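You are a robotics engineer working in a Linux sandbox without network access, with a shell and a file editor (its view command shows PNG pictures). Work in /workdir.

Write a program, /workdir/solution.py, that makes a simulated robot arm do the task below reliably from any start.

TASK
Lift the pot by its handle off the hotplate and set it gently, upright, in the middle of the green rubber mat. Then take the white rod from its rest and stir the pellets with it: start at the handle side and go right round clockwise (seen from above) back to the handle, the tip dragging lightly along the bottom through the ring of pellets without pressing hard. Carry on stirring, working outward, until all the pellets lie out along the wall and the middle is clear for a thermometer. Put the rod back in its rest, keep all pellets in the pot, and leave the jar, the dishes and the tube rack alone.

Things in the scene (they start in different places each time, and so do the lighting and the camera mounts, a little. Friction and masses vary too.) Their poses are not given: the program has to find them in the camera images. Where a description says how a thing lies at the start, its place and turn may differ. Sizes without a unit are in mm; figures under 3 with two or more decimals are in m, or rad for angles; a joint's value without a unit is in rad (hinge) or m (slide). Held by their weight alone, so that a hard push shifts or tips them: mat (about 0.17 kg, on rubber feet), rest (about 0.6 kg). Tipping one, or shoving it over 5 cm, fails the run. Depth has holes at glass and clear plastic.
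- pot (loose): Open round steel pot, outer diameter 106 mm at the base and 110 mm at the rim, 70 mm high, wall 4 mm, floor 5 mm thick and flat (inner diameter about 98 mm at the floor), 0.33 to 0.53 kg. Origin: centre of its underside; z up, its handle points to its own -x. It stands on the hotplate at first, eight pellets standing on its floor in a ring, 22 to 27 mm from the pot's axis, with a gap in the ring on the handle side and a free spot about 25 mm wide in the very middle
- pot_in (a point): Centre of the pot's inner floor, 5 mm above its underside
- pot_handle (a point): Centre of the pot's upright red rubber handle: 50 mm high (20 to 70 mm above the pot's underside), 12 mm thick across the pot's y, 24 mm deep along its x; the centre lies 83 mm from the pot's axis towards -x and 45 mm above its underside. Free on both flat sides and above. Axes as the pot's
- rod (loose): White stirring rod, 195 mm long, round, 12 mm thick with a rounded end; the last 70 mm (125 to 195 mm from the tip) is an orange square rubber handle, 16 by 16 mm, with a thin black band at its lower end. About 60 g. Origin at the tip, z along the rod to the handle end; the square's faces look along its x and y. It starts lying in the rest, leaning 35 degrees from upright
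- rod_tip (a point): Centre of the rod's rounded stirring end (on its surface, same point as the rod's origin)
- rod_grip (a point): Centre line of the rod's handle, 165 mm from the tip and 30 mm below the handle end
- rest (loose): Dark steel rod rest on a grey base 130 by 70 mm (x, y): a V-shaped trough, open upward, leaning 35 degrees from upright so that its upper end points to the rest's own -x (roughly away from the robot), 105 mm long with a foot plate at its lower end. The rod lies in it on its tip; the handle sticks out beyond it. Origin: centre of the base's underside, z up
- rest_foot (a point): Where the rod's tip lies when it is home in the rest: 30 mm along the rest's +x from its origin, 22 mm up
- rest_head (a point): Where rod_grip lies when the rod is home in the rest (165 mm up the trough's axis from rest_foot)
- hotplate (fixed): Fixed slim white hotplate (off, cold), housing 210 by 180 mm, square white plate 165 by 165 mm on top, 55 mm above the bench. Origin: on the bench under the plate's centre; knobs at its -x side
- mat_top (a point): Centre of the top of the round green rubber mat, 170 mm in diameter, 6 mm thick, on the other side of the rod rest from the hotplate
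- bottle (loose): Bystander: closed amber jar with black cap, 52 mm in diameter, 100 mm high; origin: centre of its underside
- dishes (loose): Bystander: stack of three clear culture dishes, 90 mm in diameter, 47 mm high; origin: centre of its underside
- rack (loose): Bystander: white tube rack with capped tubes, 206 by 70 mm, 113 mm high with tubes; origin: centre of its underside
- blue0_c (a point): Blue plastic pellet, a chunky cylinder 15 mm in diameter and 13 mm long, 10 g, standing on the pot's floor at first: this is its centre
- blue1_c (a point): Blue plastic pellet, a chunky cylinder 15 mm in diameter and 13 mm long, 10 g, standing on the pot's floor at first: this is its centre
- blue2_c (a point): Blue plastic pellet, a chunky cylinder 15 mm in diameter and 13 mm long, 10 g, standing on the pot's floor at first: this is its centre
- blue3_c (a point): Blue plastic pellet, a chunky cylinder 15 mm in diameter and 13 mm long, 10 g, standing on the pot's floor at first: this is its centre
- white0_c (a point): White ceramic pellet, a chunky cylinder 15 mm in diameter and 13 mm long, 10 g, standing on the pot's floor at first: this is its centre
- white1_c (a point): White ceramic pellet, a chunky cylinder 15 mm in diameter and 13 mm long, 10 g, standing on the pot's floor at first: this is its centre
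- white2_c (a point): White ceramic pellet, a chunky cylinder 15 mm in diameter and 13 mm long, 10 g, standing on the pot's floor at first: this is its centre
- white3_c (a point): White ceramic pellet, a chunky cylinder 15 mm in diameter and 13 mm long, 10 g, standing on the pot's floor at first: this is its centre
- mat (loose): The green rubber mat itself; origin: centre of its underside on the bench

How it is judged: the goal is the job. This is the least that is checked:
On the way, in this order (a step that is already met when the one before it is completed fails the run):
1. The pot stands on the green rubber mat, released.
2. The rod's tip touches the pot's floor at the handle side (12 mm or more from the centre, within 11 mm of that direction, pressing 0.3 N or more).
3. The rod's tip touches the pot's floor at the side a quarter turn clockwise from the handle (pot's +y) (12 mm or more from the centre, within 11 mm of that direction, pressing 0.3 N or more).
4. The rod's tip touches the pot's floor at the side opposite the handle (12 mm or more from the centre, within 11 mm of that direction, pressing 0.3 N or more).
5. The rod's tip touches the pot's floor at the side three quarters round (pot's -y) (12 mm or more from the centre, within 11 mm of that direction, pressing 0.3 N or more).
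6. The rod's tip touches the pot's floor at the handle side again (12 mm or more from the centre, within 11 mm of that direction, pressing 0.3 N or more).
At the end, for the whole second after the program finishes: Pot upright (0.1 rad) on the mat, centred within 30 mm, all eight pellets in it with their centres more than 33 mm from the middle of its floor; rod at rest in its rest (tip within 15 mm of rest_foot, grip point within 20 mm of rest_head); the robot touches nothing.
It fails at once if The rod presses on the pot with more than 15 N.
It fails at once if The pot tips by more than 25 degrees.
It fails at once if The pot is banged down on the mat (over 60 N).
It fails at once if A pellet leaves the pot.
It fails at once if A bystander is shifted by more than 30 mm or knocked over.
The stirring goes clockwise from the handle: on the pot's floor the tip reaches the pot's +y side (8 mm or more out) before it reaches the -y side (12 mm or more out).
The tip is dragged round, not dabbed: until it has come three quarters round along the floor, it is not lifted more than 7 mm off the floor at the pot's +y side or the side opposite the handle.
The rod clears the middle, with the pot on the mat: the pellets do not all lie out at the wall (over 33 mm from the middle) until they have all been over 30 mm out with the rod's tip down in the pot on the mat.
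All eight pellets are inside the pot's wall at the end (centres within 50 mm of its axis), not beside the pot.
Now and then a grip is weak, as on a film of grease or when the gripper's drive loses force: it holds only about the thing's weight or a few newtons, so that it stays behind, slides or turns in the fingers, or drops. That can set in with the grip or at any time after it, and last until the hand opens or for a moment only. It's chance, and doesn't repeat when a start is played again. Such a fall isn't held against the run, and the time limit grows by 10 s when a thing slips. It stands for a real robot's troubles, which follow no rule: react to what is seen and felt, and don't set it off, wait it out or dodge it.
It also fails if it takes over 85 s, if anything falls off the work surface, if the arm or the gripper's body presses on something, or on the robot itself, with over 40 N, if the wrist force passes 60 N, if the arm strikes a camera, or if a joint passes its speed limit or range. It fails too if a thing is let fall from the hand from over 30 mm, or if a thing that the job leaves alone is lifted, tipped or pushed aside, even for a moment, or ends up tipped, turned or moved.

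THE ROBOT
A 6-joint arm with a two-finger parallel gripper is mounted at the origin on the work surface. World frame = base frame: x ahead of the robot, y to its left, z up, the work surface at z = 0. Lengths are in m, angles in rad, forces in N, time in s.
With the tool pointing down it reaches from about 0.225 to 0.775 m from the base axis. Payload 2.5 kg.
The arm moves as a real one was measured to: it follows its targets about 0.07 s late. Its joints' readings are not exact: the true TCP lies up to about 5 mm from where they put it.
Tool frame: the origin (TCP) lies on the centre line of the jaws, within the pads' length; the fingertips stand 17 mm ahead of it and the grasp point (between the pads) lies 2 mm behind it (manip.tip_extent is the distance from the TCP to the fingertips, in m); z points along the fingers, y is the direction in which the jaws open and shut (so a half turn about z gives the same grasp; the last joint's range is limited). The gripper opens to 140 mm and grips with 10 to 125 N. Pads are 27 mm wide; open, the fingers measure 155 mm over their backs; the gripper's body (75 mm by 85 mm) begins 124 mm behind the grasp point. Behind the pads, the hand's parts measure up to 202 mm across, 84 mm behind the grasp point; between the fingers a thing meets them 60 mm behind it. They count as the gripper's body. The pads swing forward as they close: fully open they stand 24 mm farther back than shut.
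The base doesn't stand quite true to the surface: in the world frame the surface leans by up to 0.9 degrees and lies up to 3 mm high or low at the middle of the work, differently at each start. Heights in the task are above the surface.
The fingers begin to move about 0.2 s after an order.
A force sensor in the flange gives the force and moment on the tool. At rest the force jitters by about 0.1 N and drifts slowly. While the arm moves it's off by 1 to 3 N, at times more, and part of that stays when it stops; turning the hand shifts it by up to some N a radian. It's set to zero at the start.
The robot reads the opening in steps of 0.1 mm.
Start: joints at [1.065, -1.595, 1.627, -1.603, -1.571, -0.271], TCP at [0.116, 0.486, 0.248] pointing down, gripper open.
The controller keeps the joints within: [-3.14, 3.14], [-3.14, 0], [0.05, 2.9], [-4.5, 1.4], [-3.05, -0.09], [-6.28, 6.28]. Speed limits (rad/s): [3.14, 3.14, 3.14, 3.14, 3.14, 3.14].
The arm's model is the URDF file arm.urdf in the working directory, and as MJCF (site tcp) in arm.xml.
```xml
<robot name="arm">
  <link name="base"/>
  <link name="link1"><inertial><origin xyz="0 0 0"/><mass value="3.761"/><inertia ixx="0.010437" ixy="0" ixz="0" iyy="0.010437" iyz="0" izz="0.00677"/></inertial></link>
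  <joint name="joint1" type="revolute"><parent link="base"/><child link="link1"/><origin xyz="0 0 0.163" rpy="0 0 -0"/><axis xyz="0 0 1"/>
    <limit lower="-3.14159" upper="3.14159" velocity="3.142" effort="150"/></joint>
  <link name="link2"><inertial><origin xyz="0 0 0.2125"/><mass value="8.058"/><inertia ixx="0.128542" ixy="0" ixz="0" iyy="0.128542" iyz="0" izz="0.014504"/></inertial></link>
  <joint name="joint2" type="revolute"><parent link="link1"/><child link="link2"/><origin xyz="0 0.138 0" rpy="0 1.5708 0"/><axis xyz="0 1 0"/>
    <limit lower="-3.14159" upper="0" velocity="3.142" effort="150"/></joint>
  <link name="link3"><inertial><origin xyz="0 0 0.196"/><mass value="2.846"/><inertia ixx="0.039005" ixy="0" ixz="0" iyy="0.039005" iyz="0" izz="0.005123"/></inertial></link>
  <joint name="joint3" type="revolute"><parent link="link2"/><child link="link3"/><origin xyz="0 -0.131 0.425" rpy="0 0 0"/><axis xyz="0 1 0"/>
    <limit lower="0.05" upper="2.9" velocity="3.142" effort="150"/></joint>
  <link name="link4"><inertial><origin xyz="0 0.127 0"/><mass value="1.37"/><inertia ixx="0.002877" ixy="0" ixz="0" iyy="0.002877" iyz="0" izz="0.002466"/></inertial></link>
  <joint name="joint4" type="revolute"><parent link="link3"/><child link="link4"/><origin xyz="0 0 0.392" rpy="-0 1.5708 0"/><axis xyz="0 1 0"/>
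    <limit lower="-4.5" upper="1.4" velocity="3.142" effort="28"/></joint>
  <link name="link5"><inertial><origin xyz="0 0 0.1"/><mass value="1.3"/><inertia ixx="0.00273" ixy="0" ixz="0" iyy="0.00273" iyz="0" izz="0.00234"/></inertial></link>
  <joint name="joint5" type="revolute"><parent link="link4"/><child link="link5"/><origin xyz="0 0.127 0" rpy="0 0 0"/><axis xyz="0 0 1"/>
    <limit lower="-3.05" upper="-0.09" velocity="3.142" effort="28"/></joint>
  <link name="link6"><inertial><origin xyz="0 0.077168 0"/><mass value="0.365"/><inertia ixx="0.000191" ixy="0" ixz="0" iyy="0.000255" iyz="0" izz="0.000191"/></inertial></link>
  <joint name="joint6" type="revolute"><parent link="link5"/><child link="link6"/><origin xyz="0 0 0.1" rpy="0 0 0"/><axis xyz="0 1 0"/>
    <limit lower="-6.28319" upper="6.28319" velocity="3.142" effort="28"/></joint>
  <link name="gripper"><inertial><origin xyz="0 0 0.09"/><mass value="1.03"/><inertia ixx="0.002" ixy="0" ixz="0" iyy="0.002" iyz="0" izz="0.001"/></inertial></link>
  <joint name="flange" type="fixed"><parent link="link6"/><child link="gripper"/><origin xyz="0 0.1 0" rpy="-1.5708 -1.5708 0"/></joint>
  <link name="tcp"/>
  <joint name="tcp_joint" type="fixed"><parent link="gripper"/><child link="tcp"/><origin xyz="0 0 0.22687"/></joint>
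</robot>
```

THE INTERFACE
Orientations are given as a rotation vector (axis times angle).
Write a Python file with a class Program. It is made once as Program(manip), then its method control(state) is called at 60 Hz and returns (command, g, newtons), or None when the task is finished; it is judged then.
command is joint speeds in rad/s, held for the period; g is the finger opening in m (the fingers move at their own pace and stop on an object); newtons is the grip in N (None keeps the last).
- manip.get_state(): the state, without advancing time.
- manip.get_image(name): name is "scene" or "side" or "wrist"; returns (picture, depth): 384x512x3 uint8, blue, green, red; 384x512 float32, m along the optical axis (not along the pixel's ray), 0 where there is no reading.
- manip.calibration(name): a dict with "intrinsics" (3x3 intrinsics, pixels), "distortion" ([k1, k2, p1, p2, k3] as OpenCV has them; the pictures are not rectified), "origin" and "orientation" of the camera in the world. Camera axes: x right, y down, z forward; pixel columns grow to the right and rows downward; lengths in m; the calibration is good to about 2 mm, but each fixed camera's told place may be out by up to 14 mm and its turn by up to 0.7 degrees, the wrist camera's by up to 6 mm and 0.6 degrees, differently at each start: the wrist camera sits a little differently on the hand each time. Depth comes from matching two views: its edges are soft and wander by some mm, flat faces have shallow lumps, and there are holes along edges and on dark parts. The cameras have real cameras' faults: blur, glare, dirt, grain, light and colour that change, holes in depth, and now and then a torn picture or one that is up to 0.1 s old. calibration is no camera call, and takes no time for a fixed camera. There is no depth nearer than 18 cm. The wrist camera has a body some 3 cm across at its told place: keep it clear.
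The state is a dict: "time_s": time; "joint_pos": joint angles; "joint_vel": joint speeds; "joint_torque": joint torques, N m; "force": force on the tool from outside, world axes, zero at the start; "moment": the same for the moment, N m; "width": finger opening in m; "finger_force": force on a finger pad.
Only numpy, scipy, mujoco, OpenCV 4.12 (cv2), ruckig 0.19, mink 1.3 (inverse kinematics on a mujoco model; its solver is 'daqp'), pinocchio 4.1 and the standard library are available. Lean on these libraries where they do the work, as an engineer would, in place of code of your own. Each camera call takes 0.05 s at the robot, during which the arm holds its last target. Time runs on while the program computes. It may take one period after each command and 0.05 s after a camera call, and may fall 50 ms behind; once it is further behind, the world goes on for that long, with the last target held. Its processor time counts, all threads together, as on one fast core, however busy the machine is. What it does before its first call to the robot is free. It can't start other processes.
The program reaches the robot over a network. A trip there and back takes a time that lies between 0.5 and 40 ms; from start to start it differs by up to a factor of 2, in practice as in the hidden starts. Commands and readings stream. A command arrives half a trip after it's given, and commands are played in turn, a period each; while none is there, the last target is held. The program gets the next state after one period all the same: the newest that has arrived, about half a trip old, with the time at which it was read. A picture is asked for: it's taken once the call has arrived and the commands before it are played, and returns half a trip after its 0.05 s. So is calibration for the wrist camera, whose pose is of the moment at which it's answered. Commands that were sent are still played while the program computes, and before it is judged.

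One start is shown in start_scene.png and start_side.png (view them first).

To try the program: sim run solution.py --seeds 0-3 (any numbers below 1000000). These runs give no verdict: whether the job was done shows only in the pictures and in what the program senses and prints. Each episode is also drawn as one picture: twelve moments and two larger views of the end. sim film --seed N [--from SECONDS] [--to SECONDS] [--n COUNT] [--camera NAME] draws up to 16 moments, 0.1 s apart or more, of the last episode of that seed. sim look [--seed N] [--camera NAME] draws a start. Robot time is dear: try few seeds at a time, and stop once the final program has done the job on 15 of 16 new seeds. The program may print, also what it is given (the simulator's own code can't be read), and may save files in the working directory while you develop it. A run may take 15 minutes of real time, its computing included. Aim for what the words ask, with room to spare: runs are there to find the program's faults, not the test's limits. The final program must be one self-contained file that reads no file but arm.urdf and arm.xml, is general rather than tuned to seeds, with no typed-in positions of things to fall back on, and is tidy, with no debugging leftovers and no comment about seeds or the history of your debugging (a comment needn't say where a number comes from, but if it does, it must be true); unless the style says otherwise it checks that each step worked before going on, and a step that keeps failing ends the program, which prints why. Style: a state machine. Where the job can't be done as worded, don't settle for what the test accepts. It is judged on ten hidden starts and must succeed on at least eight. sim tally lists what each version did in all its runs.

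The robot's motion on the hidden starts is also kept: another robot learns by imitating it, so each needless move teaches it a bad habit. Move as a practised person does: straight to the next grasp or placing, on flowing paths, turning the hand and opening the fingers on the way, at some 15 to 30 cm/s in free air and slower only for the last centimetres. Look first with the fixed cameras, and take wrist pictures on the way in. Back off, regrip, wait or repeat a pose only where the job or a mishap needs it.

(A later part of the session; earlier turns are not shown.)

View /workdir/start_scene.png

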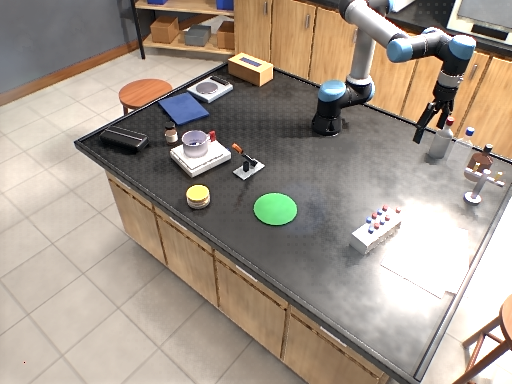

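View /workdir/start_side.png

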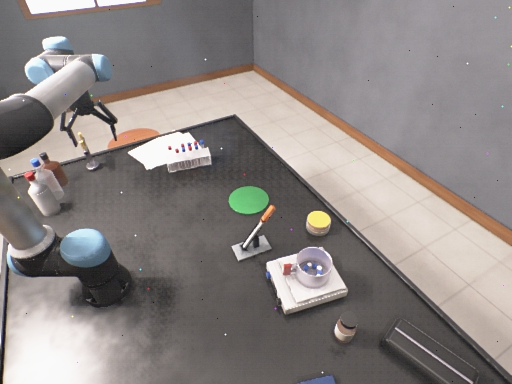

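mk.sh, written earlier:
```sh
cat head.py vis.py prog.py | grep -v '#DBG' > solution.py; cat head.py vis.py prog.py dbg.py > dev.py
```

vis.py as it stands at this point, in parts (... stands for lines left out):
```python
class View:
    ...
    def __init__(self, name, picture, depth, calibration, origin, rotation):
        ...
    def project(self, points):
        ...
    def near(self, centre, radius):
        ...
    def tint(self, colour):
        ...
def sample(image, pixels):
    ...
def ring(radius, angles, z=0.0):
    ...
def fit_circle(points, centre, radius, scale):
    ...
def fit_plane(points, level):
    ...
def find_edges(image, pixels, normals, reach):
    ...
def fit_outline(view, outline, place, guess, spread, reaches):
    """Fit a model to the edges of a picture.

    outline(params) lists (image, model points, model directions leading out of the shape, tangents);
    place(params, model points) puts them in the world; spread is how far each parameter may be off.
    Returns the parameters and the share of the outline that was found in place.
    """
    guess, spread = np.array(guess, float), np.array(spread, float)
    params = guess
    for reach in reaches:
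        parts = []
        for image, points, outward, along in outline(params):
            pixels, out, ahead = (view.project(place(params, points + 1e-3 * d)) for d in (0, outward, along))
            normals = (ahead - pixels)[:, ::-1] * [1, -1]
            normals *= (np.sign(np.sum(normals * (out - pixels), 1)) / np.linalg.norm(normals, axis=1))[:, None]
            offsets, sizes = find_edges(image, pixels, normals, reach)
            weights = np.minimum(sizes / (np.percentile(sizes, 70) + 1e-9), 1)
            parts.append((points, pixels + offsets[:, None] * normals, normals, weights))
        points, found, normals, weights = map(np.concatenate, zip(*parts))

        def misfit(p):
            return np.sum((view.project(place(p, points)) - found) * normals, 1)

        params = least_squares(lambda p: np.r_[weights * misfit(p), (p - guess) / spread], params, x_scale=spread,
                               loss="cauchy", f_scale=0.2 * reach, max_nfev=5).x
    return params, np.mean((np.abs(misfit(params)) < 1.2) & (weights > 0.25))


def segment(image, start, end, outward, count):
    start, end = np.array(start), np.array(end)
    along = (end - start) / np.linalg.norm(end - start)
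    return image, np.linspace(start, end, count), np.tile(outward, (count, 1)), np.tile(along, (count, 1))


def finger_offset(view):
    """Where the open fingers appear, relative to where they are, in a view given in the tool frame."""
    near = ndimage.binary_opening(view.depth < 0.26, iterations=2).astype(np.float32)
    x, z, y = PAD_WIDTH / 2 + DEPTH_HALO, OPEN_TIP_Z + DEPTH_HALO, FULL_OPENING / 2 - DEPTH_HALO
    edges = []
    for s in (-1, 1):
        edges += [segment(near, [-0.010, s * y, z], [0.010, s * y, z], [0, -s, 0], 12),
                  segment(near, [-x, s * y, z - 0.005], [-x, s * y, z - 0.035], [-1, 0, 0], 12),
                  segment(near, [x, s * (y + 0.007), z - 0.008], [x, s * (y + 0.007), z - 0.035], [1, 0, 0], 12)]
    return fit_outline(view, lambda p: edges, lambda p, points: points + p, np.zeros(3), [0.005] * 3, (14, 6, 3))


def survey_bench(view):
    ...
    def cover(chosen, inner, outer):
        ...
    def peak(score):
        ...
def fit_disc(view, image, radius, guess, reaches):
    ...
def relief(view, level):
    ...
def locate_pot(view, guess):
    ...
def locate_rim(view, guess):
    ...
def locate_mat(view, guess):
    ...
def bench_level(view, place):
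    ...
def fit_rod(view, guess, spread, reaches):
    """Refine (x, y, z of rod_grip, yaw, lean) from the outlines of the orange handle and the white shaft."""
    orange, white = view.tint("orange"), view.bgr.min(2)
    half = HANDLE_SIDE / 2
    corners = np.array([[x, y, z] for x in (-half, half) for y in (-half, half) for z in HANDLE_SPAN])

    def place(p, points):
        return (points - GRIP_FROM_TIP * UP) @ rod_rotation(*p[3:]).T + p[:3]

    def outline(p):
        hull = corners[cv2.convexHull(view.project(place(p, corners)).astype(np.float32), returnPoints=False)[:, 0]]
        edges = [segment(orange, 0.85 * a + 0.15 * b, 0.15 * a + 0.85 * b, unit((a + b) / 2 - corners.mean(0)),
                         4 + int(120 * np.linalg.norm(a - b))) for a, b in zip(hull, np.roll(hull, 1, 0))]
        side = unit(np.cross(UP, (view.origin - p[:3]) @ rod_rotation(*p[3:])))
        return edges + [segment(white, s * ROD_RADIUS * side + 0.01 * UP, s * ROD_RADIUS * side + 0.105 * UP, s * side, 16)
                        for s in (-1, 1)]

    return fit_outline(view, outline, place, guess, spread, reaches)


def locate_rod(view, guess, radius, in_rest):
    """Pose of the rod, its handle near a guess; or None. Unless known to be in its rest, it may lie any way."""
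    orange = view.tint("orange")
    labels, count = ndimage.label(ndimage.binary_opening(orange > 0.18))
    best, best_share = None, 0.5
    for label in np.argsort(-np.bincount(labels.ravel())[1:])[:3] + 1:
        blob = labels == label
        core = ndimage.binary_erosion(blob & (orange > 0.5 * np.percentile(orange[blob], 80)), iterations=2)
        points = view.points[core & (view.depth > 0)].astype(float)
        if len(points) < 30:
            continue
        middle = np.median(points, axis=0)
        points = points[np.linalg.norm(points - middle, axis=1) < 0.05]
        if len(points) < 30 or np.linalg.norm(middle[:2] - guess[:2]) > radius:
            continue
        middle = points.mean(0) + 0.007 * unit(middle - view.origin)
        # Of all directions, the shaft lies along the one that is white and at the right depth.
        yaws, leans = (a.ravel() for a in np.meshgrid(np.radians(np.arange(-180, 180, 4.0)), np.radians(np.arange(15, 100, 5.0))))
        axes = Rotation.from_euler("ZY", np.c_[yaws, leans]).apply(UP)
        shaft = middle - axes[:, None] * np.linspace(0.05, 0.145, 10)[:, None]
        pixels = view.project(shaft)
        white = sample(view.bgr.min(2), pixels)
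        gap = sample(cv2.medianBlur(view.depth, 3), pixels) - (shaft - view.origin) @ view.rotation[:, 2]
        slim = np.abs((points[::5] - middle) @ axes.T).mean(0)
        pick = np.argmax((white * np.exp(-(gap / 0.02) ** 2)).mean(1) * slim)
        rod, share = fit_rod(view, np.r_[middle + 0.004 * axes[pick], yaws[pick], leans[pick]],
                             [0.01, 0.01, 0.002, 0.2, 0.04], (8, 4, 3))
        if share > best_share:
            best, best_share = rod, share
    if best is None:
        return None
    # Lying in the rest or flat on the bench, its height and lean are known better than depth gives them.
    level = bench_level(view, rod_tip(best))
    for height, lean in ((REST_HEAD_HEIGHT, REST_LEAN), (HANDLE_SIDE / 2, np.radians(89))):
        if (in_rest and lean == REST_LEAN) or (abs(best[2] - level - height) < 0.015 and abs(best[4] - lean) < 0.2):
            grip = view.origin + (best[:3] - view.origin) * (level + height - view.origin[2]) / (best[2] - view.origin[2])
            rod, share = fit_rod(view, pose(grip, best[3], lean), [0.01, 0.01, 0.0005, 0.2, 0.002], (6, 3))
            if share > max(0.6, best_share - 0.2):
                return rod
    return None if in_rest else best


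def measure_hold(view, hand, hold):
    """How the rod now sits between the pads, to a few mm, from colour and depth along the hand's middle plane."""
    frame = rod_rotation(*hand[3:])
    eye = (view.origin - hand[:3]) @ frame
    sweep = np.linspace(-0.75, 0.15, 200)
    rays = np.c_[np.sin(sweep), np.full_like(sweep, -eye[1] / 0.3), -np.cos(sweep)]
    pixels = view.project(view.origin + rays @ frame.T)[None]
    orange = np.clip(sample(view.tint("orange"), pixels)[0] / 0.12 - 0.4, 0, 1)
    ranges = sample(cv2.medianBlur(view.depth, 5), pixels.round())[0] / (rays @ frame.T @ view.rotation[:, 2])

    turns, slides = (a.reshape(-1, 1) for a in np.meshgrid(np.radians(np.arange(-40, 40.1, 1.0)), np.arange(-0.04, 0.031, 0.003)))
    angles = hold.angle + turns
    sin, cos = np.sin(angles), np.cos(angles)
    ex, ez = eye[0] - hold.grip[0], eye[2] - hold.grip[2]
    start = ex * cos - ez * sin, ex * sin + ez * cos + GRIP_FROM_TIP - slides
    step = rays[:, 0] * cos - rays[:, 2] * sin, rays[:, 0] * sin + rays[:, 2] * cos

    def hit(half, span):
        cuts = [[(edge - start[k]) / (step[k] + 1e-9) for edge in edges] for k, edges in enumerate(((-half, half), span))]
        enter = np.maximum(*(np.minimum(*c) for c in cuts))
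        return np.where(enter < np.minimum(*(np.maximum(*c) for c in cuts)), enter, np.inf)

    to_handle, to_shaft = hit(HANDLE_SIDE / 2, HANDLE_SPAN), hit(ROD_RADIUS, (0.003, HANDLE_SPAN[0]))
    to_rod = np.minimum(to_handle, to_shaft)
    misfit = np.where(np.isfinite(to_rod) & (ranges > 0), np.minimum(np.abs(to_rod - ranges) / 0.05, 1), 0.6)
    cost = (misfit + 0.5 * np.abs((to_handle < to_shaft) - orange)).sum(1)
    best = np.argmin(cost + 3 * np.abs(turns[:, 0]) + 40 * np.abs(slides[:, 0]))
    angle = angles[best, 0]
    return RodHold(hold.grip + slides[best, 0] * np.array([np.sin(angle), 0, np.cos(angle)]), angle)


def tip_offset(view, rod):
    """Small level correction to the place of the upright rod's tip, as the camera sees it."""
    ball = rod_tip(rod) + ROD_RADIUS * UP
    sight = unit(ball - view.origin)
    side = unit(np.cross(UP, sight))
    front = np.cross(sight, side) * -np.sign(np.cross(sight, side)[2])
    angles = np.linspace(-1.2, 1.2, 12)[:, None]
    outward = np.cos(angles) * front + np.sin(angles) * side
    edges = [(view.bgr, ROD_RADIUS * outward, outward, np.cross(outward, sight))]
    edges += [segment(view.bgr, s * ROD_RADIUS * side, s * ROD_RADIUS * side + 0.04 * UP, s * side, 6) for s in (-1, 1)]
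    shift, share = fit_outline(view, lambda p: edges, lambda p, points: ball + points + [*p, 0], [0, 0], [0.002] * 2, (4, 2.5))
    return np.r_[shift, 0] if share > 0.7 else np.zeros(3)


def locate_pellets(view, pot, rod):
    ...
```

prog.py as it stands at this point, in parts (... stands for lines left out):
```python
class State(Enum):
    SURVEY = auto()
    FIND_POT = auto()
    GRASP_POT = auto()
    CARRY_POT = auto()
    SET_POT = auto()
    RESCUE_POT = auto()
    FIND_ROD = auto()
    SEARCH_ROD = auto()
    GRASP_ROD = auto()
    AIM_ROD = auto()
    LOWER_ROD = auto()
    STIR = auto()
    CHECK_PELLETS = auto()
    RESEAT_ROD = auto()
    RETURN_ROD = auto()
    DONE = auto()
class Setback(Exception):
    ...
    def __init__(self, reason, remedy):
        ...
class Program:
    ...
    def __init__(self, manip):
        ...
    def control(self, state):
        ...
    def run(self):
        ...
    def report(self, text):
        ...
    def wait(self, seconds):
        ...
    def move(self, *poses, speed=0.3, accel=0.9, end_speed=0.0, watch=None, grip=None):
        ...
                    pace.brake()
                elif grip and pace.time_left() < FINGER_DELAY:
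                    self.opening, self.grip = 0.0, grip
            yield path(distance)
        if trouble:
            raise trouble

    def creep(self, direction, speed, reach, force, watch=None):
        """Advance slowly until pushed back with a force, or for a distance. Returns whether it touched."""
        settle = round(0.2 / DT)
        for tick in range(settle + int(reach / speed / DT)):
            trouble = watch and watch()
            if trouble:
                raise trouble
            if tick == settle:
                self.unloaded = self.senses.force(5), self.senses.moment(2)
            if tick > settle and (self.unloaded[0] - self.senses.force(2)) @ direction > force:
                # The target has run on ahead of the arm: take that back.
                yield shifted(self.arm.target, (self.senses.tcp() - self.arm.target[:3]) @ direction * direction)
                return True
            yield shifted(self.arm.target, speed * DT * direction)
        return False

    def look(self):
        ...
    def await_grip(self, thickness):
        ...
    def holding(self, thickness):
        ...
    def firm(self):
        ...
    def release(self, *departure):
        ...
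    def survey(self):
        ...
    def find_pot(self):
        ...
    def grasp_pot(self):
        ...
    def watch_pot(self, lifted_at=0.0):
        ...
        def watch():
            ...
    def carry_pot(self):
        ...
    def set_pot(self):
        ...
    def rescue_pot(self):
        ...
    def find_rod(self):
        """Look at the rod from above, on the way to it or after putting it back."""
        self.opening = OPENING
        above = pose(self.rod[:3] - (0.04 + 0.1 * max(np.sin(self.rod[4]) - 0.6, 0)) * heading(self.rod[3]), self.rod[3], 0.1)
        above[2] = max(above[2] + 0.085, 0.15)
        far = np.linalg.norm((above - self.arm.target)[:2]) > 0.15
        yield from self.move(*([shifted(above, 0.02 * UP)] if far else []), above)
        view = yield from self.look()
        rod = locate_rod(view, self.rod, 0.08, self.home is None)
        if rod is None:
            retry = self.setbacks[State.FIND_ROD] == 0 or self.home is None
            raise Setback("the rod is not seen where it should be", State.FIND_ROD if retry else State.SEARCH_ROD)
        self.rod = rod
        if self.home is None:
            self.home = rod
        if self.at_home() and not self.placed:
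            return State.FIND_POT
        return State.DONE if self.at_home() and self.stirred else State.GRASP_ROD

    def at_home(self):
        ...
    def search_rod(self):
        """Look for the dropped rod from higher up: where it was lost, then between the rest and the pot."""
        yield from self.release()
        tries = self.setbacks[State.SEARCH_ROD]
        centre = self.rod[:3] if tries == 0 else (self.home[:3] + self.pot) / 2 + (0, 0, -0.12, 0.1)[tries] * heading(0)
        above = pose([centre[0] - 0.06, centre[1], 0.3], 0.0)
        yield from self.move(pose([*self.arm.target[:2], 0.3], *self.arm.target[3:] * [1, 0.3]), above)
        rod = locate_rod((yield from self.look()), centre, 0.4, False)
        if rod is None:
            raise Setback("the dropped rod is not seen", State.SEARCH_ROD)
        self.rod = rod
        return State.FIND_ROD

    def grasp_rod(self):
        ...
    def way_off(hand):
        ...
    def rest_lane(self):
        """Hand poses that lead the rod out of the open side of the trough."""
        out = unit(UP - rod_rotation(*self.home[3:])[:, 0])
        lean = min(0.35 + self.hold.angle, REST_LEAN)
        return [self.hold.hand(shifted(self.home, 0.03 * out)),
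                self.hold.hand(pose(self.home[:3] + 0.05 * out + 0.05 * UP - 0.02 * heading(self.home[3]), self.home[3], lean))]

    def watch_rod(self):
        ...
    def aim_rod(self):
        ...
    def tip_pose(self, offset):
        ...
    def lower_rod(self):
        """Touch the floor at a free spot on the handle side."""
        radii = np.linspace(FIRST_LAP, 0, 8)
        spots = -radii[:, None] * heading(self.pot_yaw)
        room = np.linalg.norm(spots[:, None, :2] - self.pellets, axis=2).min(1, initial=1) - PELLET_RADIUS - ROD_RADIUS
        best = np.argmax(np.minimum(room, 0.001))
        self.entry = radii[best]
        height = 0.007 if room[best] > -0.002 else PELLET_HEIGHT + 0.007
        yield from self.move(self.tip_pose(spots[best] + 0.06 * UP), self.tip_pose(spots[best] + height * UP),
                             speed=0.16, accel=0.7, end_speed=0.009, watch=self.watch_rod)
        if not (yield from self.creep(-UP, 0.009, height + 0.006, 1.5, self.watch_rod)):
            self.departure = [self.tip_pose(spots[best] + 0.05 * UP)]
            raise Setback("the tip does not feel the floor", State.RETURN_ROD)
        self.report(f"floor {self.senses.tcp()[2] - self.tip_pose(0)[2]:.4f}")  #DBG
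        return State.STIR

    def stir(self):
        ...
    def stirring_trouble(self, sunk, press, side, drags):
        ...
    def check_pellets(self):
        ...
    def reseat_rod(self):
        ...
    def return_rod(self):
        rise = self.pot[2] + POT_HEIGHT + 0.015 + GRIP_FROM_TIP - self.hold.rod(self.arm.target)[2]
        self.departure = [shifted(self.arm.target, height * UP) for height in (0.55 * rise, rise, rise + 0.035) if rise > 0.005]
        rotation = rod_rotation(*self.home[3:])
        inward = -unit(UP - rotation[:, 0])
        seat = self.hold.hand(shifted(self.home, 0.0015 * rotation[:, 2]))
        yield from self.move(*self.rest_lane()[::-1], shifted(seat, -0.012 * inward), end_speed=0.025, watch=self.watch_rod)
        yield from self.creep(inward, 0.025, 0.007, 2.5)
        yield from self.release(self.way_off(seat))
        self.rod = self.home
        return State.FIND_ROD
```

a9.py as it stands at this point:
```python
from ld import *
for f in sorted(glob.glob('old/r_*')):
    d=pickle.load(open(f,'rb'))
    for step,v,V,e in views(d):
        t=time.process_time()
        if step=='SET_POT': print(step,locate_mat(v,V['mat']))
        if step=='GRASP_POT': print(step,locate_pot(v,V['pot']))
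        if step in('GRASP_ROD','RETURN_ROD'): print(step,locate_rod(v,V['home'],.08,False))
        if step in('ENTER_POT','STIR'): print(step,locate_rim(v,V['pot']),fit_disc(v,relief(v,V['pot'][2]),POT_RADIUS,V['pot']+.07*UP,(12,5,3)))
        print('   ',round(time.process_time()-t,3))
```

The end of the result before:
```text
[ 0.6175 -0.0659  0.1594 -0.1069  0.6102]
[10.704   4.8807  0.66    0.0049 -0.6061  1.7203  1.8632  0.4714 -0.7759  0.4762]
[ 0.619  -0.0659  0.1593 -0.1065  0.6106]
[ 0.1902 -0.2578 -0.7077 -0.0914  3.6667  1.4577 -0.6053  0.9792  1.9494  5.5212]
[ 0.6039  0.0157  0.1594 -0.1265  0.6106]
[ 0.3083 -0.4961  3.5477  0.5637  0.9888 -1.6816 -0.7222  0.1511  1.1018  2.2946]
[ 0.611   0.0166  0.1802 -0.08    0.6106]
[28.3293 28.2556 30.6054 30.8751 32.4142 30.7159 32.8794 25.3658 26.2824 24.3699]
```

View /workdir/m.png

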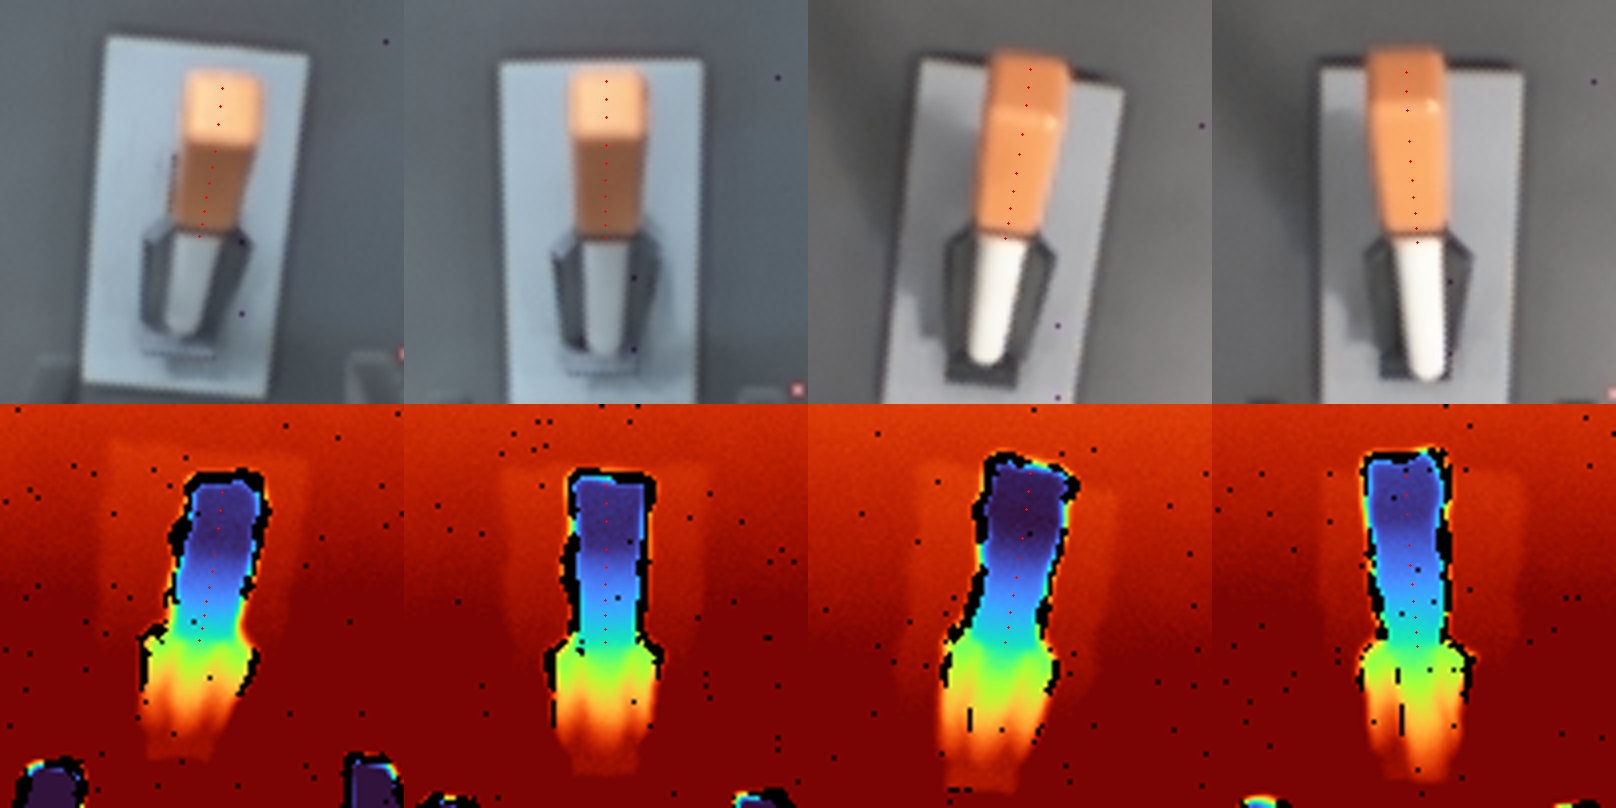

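```bash
cd /workdir; cat > ed.py <<'E'
def rep(f,a,b,n=1):
    s=open(f).read();assert a in s,(f,a);open(f,'w').write(s.replace(a,b))
def between(f,a,b,new):
    s=open(f).read();i=s.index(a);j=s.index(b,i) if b else len(s);open(f,'w').write(s[:i]+new+s[j:])
E
python - <<'E'
from ed import *
between('vis.py','        params = least_squares(lambda p: np.r_[weights','    return params, np.mean','''        def residuals(p, soft=0.2 * reach):
            errors = misfit(p)
            return np.r_[weights * np.sign(errors) * soft * np.sqrt(np.log1p((errors / soft) ** 2)), (p - guess) / spread]

        params = least_squares(residuals, params, x_scale=spread, max_nfev=5).x
''')
rep('vis.py','''def finger_offset(''','''def tip_outline(image, centre, sight):
    """Outline of the rod's rounded end, in axes with z up the rod, seen along a line of sight."""
    side = unit(np.cross(UP, sight))
    angles = np.linspace(-1.2, 1.2, 10)[:, None]
    outward = np.cos(angles) * np.cross(side, sight) + np.sin(angles) * side
    return image, centre + ROD_RADIUS * outward, outward, np.cross(outward, sight)


def finger_offset(''')
between('vis.py','''        side = unit(np.cross(UP, (view.origin - p[:3])''','    return fit_outline(view, outline','''        sight = unit((rod_tip(p) - view.origin) @ rod_rotation(*p[3:]))
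        side = unit(np.cross(UP, sight))
        edges += [segment(white, s * ROD_RADIUS * side + 0.01 * UP, s * ROD_RADIUS * side + 0.105 * UP, s * side, 16)
                  for s in (-1, 1)]
        return [*edges, tip_outline(white, ROD_RADIUS * UP, sight)]

''')
between('vis.py','    front = np.cross(sight, side)','    edges += [segment(view.bgr','    edges = [tip_outline(view.bgr, 0, sight)]\n')
between('vis.py','def locate_rod(','    orange = view','''def locate_rod(view, guess, radius):
    """Pose of the rod, lying any way with its handle near a guess; or None."""
''')
between('vis.py','    if best is None:\n        return None\n    # Lying','def measure_hold','''    return best


def settle_rod(view, rod, height, lean, play):
    """Refit the rod, knowing the height of its grip point and, to within some play, its lean. None if that is not so."""
    level = bench_level(view, rod_tip(rod)) + height
    if abs(rod[2] - level) > 0.02 or abs(rod[4] - lean) > 0.25:
        return None
    grip = view.origin + (rod[:3] - view.origin) * (level - view.origin[2]) / (rod[2] - view.origin[2])
    rod, share = fit_rod(view, pose(grip, rod[3], lean), [0.01, 0.01, 0.0002, 0.2, play], (6, 3))
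    return rod if share > 0.55 else None


''')
rep('vis.py','[0.01, 0.01, 0.002, 0.2, 0.04], (8, 4, 3)','[0.01, 0.01, 0.001, 0.2, 0.04], (8, 4, 3)')
rep('prog.py','''        rod = locate_rod(view, self.rod, 0.08, self.home is None)
''','''        rod = locate_rod(view, self.rod, 0.08)
        if rod is not None and self.home is None:
            rod = self.home = settle_rod(view, rod, REST_HEAD_HEIGHT, REST_LEAN, 0.002)
        elif rod is not None:
            in_rest = np.linalg.norm(rod[:3] - self.home[:3]) < 0.025
            known = (REST_HEAD_HEIGHT, REST_LEAN, 0.03) if in_rest else (HANDLE_SIDE / 2, np.radians(89), 0.005)
            settled = settle_rod(view, rod, *known)
            rod = rod if settled is None else settled
''')
rep('prog.py','''        if self.home is None:
            self.home = rod
''','''        self.report(f"rod {rod} tip off {rod_tip(rod) - rod_tip(self.home)}")  #DBG
''')
rep('prog.py','centre, 0.4, False)','centre, 0.4)')
rep('prog.py','''reach, force, watch=None):
        """Advance slowly until pushed back with a force, or for a distance. Returns whether it touched."""''','''reach, force, moment=np.inf, watch=None):
        """Advance slowly until a force or a moment builds up against it, or for a distance. Returns whether it touched."""''')
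rep('prog.py','''            if tick > settle and (self.unloaded[0] - self.senses.force(2)) @ direction > force:''','''            if tick > settle and ((self.unloaded[0] - self.senses.force(2)) @ direction > force
                                  or np.linalg.norm(self.senses.moment(2) - self.unloaded[1]) > moment):''')
rep('prog.py','1.5, self.watch_rod','1.5, watch=self.watch_rod')
between('prog.py','        seat = self.hold.hand','        yield from self.release(self.way_off(seat))','''        # A little steeper than the trough, so that the tip is the first to touch and cannot stay up on the foot plate.
        lean = REST_LEAN - np.radians(2)
        grip = rod_tip(self.home) + 0.002 * rotation[:, 2] + GRIP_FROM_TIP * rod_rotation(self.home[3], lean)[:, 2]
        seat = self.hold.hand(pose(grip, self.home[3], lean))
        margin = 0.008 if self.setbacks.total() == 0 else 0.016
        yield from self.move(*self.rest_lane()[::-1], shifted(seat, -margin * inward), end_speed=0.015, watch=self.watch_rod)
        touched = yield from self.creep(inward, 0.015, 2 * margin - 0.003, 3.0, 0.25)
        self.report(f"seat {touched} {(self.arm.target - seat)[:3] @ inward:.4f}")  #DBG
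''')
rep('prog.py','self.hold.hand(shifted(self.home, 0.03 * out))','self.hold.hand(shifted(self.home, 0.035 * out))')
E
sh mk.sh; sed -i "s/print(step,locate_rod(v,V\['home'\],.08,False))/r=locate_rod(v,V['home'],.08);print(step,r,settle_rod(v,r,REST_HEAD_HEIGHT,REST_LEAN,.002),settle_rod(v,r,REST_HEAD_HEIGHT,REST_LEAN,.03))/; s/if step in('ENTER_POT','STIR'): print(step,/&tip_offset(v,V['hold'].rod(V['hand'])),/" a9.py; python a9.py && sim run dev.py --seeds 5-8
```

```text
GRASP_POT (array([ 0.597 , -0.2631,  0.055 ]), np.float64(-0.28786163407326304))
    0.024
SET_POT None
    0.021
GRASP_ROD [ 0.6201 -0.0662  0.1714 -0.1099  0.5904] [ 0.6184 -0.066   0.1596 -0.1055  0.6106] [ 0.6177 -0.0659  0.1596 -0.1055  0.605 ]
    0.096
ENTER_POT [0.0006 0.0004 0.    ] [0.6171 0.2068 0.013 ] (array([0.6175, 0.2064]), np.float64(0.8333333333333334))
    0.02
STIR [-0.0003 -0.0004  0.    ] [0.6175 0.2074 0.013 ] (array([0.6178, 0.2069]), np.float64(0.8333333333333334))
    0.021
RETURN_ROD [ 0.6207 -0.0661  0.1701 -0.1079  0.5981] [ 0.6187 -0.0659  0.1594 -0.1074  0.6111] [ 0.6187 -0.0659  0.1594 -0.1076  0.616 ]
    0.092
GRASP_POT (array([0.5821, 0.3013, 0.0571]), np.float64(0.33385059982242415))
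    0.02
SET_POT None
    0.016
GRASP_ROD [ 0.6048  0.0159  0.1675 -0.1251  0.6022] [ 0.6036  0.0158  0.1594 -0.1264  0.6112] [ 0.6037  0.0157  0.1594 -0.1269  0.6138]
    0.173
ENTER_POT [-0.0005  0.0007  0.    ] [ 0.6036 -0.2155  0.0095] (array([ 0.6035, -0.2157]), np.float64(0.8205128205128205))
    0.044
STIR [-0.0013  0.0005  0.    ] [ 0.6034 -0.2157  0.0095] (array([ 0.6033, -0.2151]), np.float64(0.7435897435897436))
    0.02
RETURN_ROD [ 0.6081  0.0171  0.1621 -0.0772  0.6794] [ 0.607   0.0173  0.1594 -0.0791  0.6113] [ 0.6082  0.0171  0.1594 -0.0784  0.6587]
    0.171
seed 5: stopped at 85.00 s: out of time (85.0 s, 1.13 s of it while the program computed)
  peaks (forces smoothed over 0.04 s; joint_speed as a share of its limit): {'wrist_N': 15.0, 'joint_speed': 0.83}
  printed:
      0.0 s  SURVEY
      0.3 s  FIND_POT
      3.3 s  GRASP_POT
      4.5 s  CARRY_POT
      7.3 s  SET_POT
      7.4 s  setback: the mat's edge is not seen
      7.4 s  SET_POT
      9.1 s  FIND_ROD
     10.9 s  rod [ 0.5899  0.0709  0.1573 -0.0624  0.6108] tip off [0. 0. 0.]
     10.9 s  GRASP_ROD
     12.4 s  AIM_ROD
     14.1 s  hold [-0.0025 -0.0015 -0.001 ] tip [-0.0007  0.0003  0.    ] pot-mat [ 0.0004 -0.0005  0.0063] pellets [24.1661 26.4008 23.7697 27.4591 21.4709 21.8403 23.4094 24.    ]
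     14.1 s  LOWER_ROD
     15.9 s  floor -0.0000
     15.9 s  STIR
     23.3 s  CHECK_PELLETS
     23.4 s  pellets seen [38 39 39 40 40 40 41 42] mm from the middle
     23.4 s  RETURN_ROD
     26.6 s  seat True 0.0014
     26.9 s  FIND_ROD
     27.9 s  rod [ 0.5892  0.0708  0.1571 -0.0749  0.6727] tip off [-0.0088  0.0017  0.0059]
     27.9 s  GRASP_ROD
     29.3 s  RETURN_ROD
     31.1 s  seat True -0.0104
     31.4 s  FIND_ROD
     32.3 s  rod [ 0.5891  0.0711  0.157  -0.0587  0.6742] tip off [-0.0092  0.0004  0.006 ]
     32.3 s  GRASP_ROD
     33.8 s  RETURN_ROD
     35.5 s  seat True -0.0109
     35.8 s  FIND_ROD
     36.7 s  rod [ 0.5891  0.0708  0.1571 -0.0748  0.6725] tip off [-0.0088  0.0017  0.0058]
     36.7 s  GRASP_ROD
     38.2 s  RETURN_ROD
     40.0 s  seat True -0.0106
     40.2 s  FIND_ROD
     41.2 s  rod [ 0.589   0.071   0.157  -0.0646  0.6727] tip off [-0.0091  0.0008  0.0058]
     41.2 s  GRASP_ROD
     42.6 s  RETURN_ROD
     44.4 s  seat True -0.0106
     44.6 s  FIND_ROD
     45.6 s  rod [ 0.5891  0.0708  0.157  -0.0712  0.6731] tip off [-0.009   0.0014  0.0058]
     45.6 s  GRASP_ROD
     47.1 s  RETURN_ROD
     48.8 s  seat True -0.0104
     49.1 s  FIND_ROD
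     50.0 s  rod [ 0.5891  0.0711  0.157  -0.0569  0.6743] tip off [-0.0092  0.0002  0.006 ]
     50.0 s  GRASP_ROD
     51.5 s  RETURN_ROD
     53.2 s  seat True -0.0109
     53.5 s  FIND_ROD
     54.5 s  rod [ 0.5891  0.0707  0.1571 -0.0761  0.6712] tip off [-0.0087  0.0017  0.0057]
     54.5 s  GRASP_ROD
     55.9 s  RETURN_ROD
     57.7 s  seat True -0.0104
     58.0 s  FIND_ROD
     58.9 s  rod [ 0.5891  0.071   0.157  -0.0626  0.6731] tip off [-0.0091  0.0006  0.0059]
     58.9 s  GRASP_ROD
     60.4 s  RETURN_ROD
     62.1 s  seat True -0.0104
     62.4 s  FIND_ROD
     63.4 s  rod [ 0.589   0.0707  0.157  -0.0746  0.6715] tip off [-0.0089  0.0016  0.0057]
     63.4 s  GRASP_ROD
     64.8 s  RETURN_ROD
     66.6 s  seat True -0.0106
     66.9 s  FIND_ROD
     67.8 s  rod [ 0.589   0.0709  0.157  -0.0657  0.6723] tip off [-0.009   0.0009  0.0057]
     67.8 s  GRASP_ROD
     69.3 s  RETURN_ROD
     71.0 s  seat True -0.0104
     71.3 s  FIND_ROD
     72.3 s  rod [ 0.589   0.071   0.1571 -0.0633  0.6728] tip off [-0.0091  0.0007  0.0059]
     72.3 s  GRASP_ROD
     73.7 s  RETURN_ROD
     75.5 s  seat True -0.0106
     75.8 s  FIND_ROD
     76.7 s  rod [ 0.5889  0.0708  0.157  -0.0691  0.6713] tip off [-0.009   0.0012  0.0057]
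     76.7 s  GRASP_ROD
     78.2 s  RETURN_ROD
     79.9 s  seat True -0.0106
     80.2 s  FIND_ROD
     81.1 s  rod [ 0.5891  0.0709  0.157  -0.0651  0.6717] tip off [-0.0089  0.0008  0.0057]
     81.1 s  GRASP_ROD
     82.6 s  RETURN_ROD
     84.4 s  seat True -0.0101
     84.7 s  FIND_ROD
seed 6: ran (39.58 s, 0.32 s of it while the program computed)
  peaks (forces smoothed over 0.04 s; joint_speed as a share of its limit): {'wrist_N': 6.24, 'joint_speed': 0.6}
  printed:
      0.0 s  SURVEY
      0.3 s  FIND_POT
      2.7 s  GRASP_POT
      3.9 s  CARRY_POT
      8.1 s  SET_POT
      8.2 s  setback: the mat's edge is not seen
      8.2 s  SET_POT
     10.4 s  FIND_ROD
     12.0 s  rod [ 0.6183 -0.0251  0.1602 -0.2076  0.6115] tip off [0. 0. 0.]
     12.0 s  GRASP_ROD
     13.5 s  AIM_ROD
     15.1 s  hold [ 0.0028 -0.0009 -0.004 ] tip [0. 0. 0.] pot-mat [ 0.0005  0.0021 -0.0005] pellets [25.7099 25.     27.2947 24.7386 23.2594 23.4307 21.9317 26.0768]
     15.1 s  LOWER_ROD
     16.7 s  floor 0.0017
     16.7 s  STIR
     24.1 s  CHECK_PELLETS
     24.2 s  pellets seen [35 35 37 40 40 41 41 42] mm from the middle
     24.2 s  setback: the pellets are not all at the wall
     24.2 s  AIM_ROD
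     25.1 s  hold [ 0.0028 -0.0009 -0.004 ] tip [0.0027 0.0005 0.    ] pot-mat [ 0.0003  0.0021 -0.0005] pellets [37.3363 35.6931 40.8044 41.4849 41.2311 41.     34.7131 40.1995]
     25.1 s  LOWER_ROD
     26.7 s  floor 0.0018
     26.7 s  STIR
     34.1 s  CHECK_PELLETS
     34.2 s  pellets seen [37 39 39 39 40 41 41 42] mm from the middle
     34.2 s  RETURN_ROD
     36.8 s  seat True -0.0050
     37.1 s  FIND_ROD
     38.0 s  rod [ 0.6197 -0.024   0.1602 -0.1904  0.6549] tip off [-0.0046  0.0006  0.0042]
     38.0 s  finished: the pot is on the mat, its middle is clear and the rod is in its rest
    saved data/r_151577503.pkl
seed 7: stopped at 85.00 s: out of time (85.0 s, 1.13 s of it while the program computed)
  peaks (forces smoothed over 0.04 s; joint_speed as a share of its limit): {'wrist_N': 10.42, 'joint_speed': 0.83}
  printed:
      0.0 s  SURVEY
      0.3 s  FIND_POT
      3.6 s  GRASP_POT
      4.9 s  CARRY_POT
      7.6 s  SET_POT
      7.7 s  setback: the mat's edge is not seen
      7.7 s  SET_POT
      9.4 s  FIND_ROD
     11.3 s  rod [ 0.6185 -0.0666  0.1598 -0.1133  0.6106] tip off [0. 0. 0.]
     11.3 s  GRASP_ROD
     12.8 s  AIM_ROD
     14.5 s  hold [ 0.     0.    -0.001] tip [0.001  0.0005 0.    ] pot-mat [-0.0007  0.0006  0.0058] pellets [25.632  26.     26.4008 25.6125 22.561  23.7697 21.9545 23.0868]
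     14.5 s  LOWER_ROD
     16.3 s  floor 0.0004
     16.3 s  STIR
     23.7 s  CHECK_PELLETS
     23.8 s  pellets seen [37 38 38 38 38 38 40 41] mm from the middle
     23.8 s  RETURN_ROD
     26.9 s  seat True 0.0009
     27.2 s  FIND_ROD
     28.2 s  rod [ 0.6182 -0.0669  0.1596 -0.1342  0.6767] tip off [-0.0087  0.0028  0.0064]
     28.2 s  GRASP_ROD
     29.7 s  RETURN_ROD
     31.4 s  seat True -0.0111
     31.7 s  FIND_ROD
     32.6 s  rod [ 0.6183 -0.0662  0.1595 -0.108   0.675 ] tip off [-0.0087  0.0009  0.0061]
     32.6 s  GRASP_ROD
     34.1 s  RETURN_ROD
     35.8 s  seat True -0.0106
     36.1 s  FIND_ROD
     37.1 s  rod [ 0.6183 -0.0668  0.1596 -0.1281  0.6738] tip off [-0.0083  0.0023  0.0061]
     37.1 s  GRASP_ROD
     38.5 s  RETURN_ROD
     40.3 s  seat True -0.0104
     40.6 s  FIND_ROD
     41.5 s  rod [ 0.6183 -0.0664  0.1595 -0.1136  0.6753] tip off [-0.0087  0.0013  0.0062]
     41.5 s  GRASP_ROD
     43.0 s  RETURN_ROD
     44.7 s  seat True -0.0109
     45.0 s  FIND_ROD
     45.9 s  rod [ 0.6183 -0.0668  0.1596 -0.1285  0.6742] tip off [-0.0084  0.0023  0.0061]
     45.9 s  GRASP_ROD
     47.4 s  RETURN_ROD
     49.1 s  seat True -0.0106
     49.4 s  FIND_ROD
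     50.4 s  rod [ 0.6184 -0.0666  0.1596 -0.1204  0.6739] tip off [-0.0084  0.0017  0.0061]
     50.4 s  GRASP_ROD
     51.8 s  RETURN_ROD
     53.6 s  seat True -0.0104
     53.9 s  FIND_ROD
     54.8 s  rod [ 0.6183 -0.0668  0.1596 -0.1264  0.6745] tip off [-0.0085  0.0021  0.0061]
     54.8 s  GRASP_ROD
     56.3 s  RETURN_ROD
     58.0 s  seat True -0.0106
     58.3 s  FIND_ROD
     59.2 s  rod [ 0.6184 -0.0666  0.1595 -0.1209  0.6729] tip off [-0.0082  0.0018  0.0059]
     59.2 s  GRASP_ROD
     60.7 s  RETURN_ROD
     62.5 s  seat True -0.0104
     62.8 s  FIND_ROD
     63.7 s  rod [ 0.6182 -0.0667  0.1595 -0.1279  0.676 ] tip off [-0.0087  0.0024  0.0062]
     63.7 s  GRASP_ROD
     65.2 s  RETURN_ROD
     66.9 s  seat True -0.0109
     67.2 s  FIND_ROD
     68.1 s  rod [ 0.6183 -0.0663  0.1595 -0.1148  0.6726] tip off [-0.0083  0.0014  0.0059]
     68.1 s  GRASP_ROD
     69.6 s  RETURN_ROD
     71.4 s  seat True -0.0104
     71.6 s  FIND_ROD
     72.6 s  rod [ 0.6182 -0.0667  0.1596 -0.1302  0.6754] tip off [-0.0086  0.0026  0.0063]
     72.6 s  GRASP_ROD
     74.0 s  RETURN_ROD
     75.8 s  seat True -0.0106
     76.1 s  FIND_ROD
     77.0 s  rod [ 0.6183 -0.0661  0.1596 -0.1094  0.6752] tip off [-0.0087  0.0011  0.0062]
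     77.0 s  GRASP_ROD
     78.5 s  RETURN_ROD
     80.2 s  seat True -0.0109
     80.5 s  FIND_ROD
     81.4 s  rod [ 0.6182 -0.0667  0.1595 -0.1315  0.676 ] tip off [-0.0086  0.0027  0.0062]
     81.4 s  GRASP_ROD
     82.9 s  RETURN_ROD
     84.6 s  seat True -0.0109
     84.9 s  FIND_ROD
seed 8: stopped at 105.01 s: out of time (105.01 s, 1.48 s of it while the program computed)
  peaks (forces smoothed over 0.04 s; joint_speed as a share of its limit): {'wrist_N': 5.23, 'joint_speed': 0.83}
  printed:
      0.0 s  SURVEY
      0.3 s  FIND_POT
      2.4 s  GRASP_POT
      3.6 s  CARRY_POT
      7.2 s  SET_POT
      7.2 s  setback: the mat's edge is not seen
      7.2 s  SET_POT
      9.3 s  FIND_ROD
     11.0 s  rod [ 0.6039  0.0159  0.1595 -0.1239  0.6113] tip off [0. 0. 0.]
     11.0 s  GRASP_ROD
     12.5 s  AIM_ROD
     14.1 s  hold [ 0.     0.    -0.004] tip [-0.0003  0.0005  0.    ] pot-mat [ 0.0003 -0.      0.0014] pellets [26.0192 26.6833 24.5153 25.9422 22.8035 21.9317 22.8473 18.7883]
     14.1 s  LOWER_ROD
     15.9 s  floor -0.0002
     15.9 s  STIR
     23.4 s  CHECK_PELLETS
     23.4 s  pellets seen [37 38 38 39 39 40 41 41] mm from the middle
     23.4 s  RETURN_ROD
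     26.6 s  seat True 0.0014
     26.8 s  FIND_ROD
     27.8 s  rod [ 0.6035  0.0145  0.1594 -0.1679  0.6718] tip off [-0.0077  0.0041  0.0059]
     27.8 s  GRASP_ROD
     29.3 s  RETURN_ROD
     31.1 s  seat True -0.0096
     31.4 s  FIND_ROD
     32.3 s  rod [ 0.6032  0.0152  0.1594 -0.1497  0.6729] tip off [-0.0084  0.003   0.006 ]
     32.3 s  GRASP_ROD
     33.8 s  RETURN_ROD
     34.4 s  setback: the rod stayed behind in its rest
     34.4 s  FIND_ROD
     35.3 s  rod [ 0.6033  0.015   0.1594 -0.1449  0.6754] tip off [-0.0087  0.0023  0.0063]
     35.3 s  GRASP_ROD
     36.8 s  RETURN_ROD
     38.5 s  seat True -0.0106
     38.8 s  FIND_ROD
     39.7 s  rod [ 0.6031  0.0144  0.1595 -0.1582  0.6779] tip off [-0.0091  0.0031  0.0066]
     39.7 s  GRASP_ROD
     41.2 s  RETURN_ROD
     42.9 s  seat True -0.0114
     43.1 s  FIND_ROD
     44.1 s  rod [ 0.603   0.0143  0.1595 -0.1551  0.6775] tip off [-0.0091  0.0027  0.0066]
     44.1 s  GRASP_ROD
     45.6 s  RETURN_ROD
     47.2 s  seat True -0.0114
     47.5 s  FIND_ROD
     48.5 s  rod [ 0.6028  0.0141  0.1595 -0.1545  0.6773] tip off [-0.0092  0.0024  0.0065]
     48.5 s  GRASP_ROD
     49.9 s  RETURN_ROD
     51.6 s  seat True -0.0114
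     51.9 s  FIND_ROD
     52.8 s  rod [ 0.6027  0.0139  0.1595 -0.1527  0.6785] tip off [-0.0095  0.002   0.0066]
     52.8 s  GRASP_ROD
     54.3 s  RETURN_ROD
     56.0 s  seat True -0.0116
     56.2 s  FIND_ROD
     57.2 s  rod [ 0.6024  0.0138  0.1594 -0.1557  0.6756] tip off [-0.0094  0.0022  0.0063]
     57.2 s  GRASP_ROD
     58.6 s  RETURN_ROD
     60.3 s  seat True -0.0114
     60.6 s  FIND_ROD
     61.5 s  rod [ 0.6024  0.0139  0.1595 -0.1383  0.6803] tip off [-0.0103  0.0006  0.0069]
     61.5 s  GRASP_ROD
     63.0 s  RETURN_ROD
     64.6 s  seat True -0.0126
     64.9 s  FIND_ROD
     65.8 s  rod [ 0.6023  0.0135  0.1595 -0.1528  0.6781] tip off [-0.0099  0.0017  0.0066]
     65.8 s  GRASP_ROD
     67.3 s  RETURN_ROD
     68.9 s  seat True -0.0121
     69.2 s  FIND_ROD
     70.1 s  rod [ 0.6023  0.0134  0.1594 -0.1474  0.6788] tip off [-0.0101  0.001   0.0067]
     70.1 s  GRASP_ROD
     71.6 s  RETURN_ROD
     73.2 s  seat True -0.0124
     73.5 s  FIND_ROD
     74.4 s  rod [ 0.6021  0.0133  0.1595 -0.1431  0.6787] tip off [-0.0103  0.0005  0.0067]
     74.4 s  GRASP_ROD
     75.9 s  RETURN_ROD
     76.5 s  setback: the rod stayed behind in its rest
     76.5 s  FIND_ROD
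     77.4 s  rod [ 0.6019  0.0128  0.1594 -0.1609  0.6793] tip off [-0.0103  0.0018  0.0067]
     77.4 s  GRASP_ROD
     78.9 s  RETURN_ROD
     80.5 s  seat True -0.0126
     80.7 s  FIND_ROD
     81.7 s  rod [ 0.6022  0.0129  0.1594 -0.1424  0.6771] tip off [-0.0101 -0.0001  0.0065]
     81.7 s  GRASP_ROD
     83.2 s  RETURN_ROD
     84.8 s  seat True -0.0121
     85.0 s  FIND_ROD
     86.0 s  rod [ 0.602   0.0129  0.1594 -0.1389  0.6765] tip off [-0.0102 -0.0004  0.0064]
     86.0 s  GRASP_ROD
     87.5 s  RETURN_ROD
     89.1 s  seat True -0.0124
     89.3 s  FIND_ROD
     90.3 s  rod [ 0.6021  0.0127  0.1595 -0.1389  0.6754] tip off [-0.01   -0.0006  0.0063]
     90.3 s  GRASP_ROD
     91.7 s  RETURN_ROD
     93.4 s  seat True -0.0121
     93.6 s  FIND_ROD
     94.6 s  rod [ 0.6003  0.0128  0.1595 -0.1413  0.6626] tip off [-0.0101 -0.0005  0.0051]
     94.6 s  GRASP_ROD
     96.0 s  RETURN_ROD
     97.7 s  seat True -0.0111
     98.0 s  FIND_ROD
     99.0 s  rod [ 0.6     0.0128  0.1595 -0.1438  0.6608] tip off [-0.0101 -0.0002  0.0048]
     99.0 s  GRASP_ROD
    100.4 s  RETURN_ROD
    102.1 s  seat True -0.0109
    102.4 s  FIND_ROD
    103.4 s  rod [ 0.6     0.0128  0.1594 -0.1415  0.6607] tip off [-0.0102 -0.0005  0.0048]
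    103.4 s  GRASP_ROD
    104.8 s  RETURN_ROD
seed 5 drawn, picture: /workdir/pics/film_22_5.png
seed 6 drawn, picture: /workdir/pics/film_22_6.png
seed 7 drawn, picture: /workdir/pics/film_22_7.png
seed 8 drawn, picture: /workdir/pics/film_22_8.png
4 run
```

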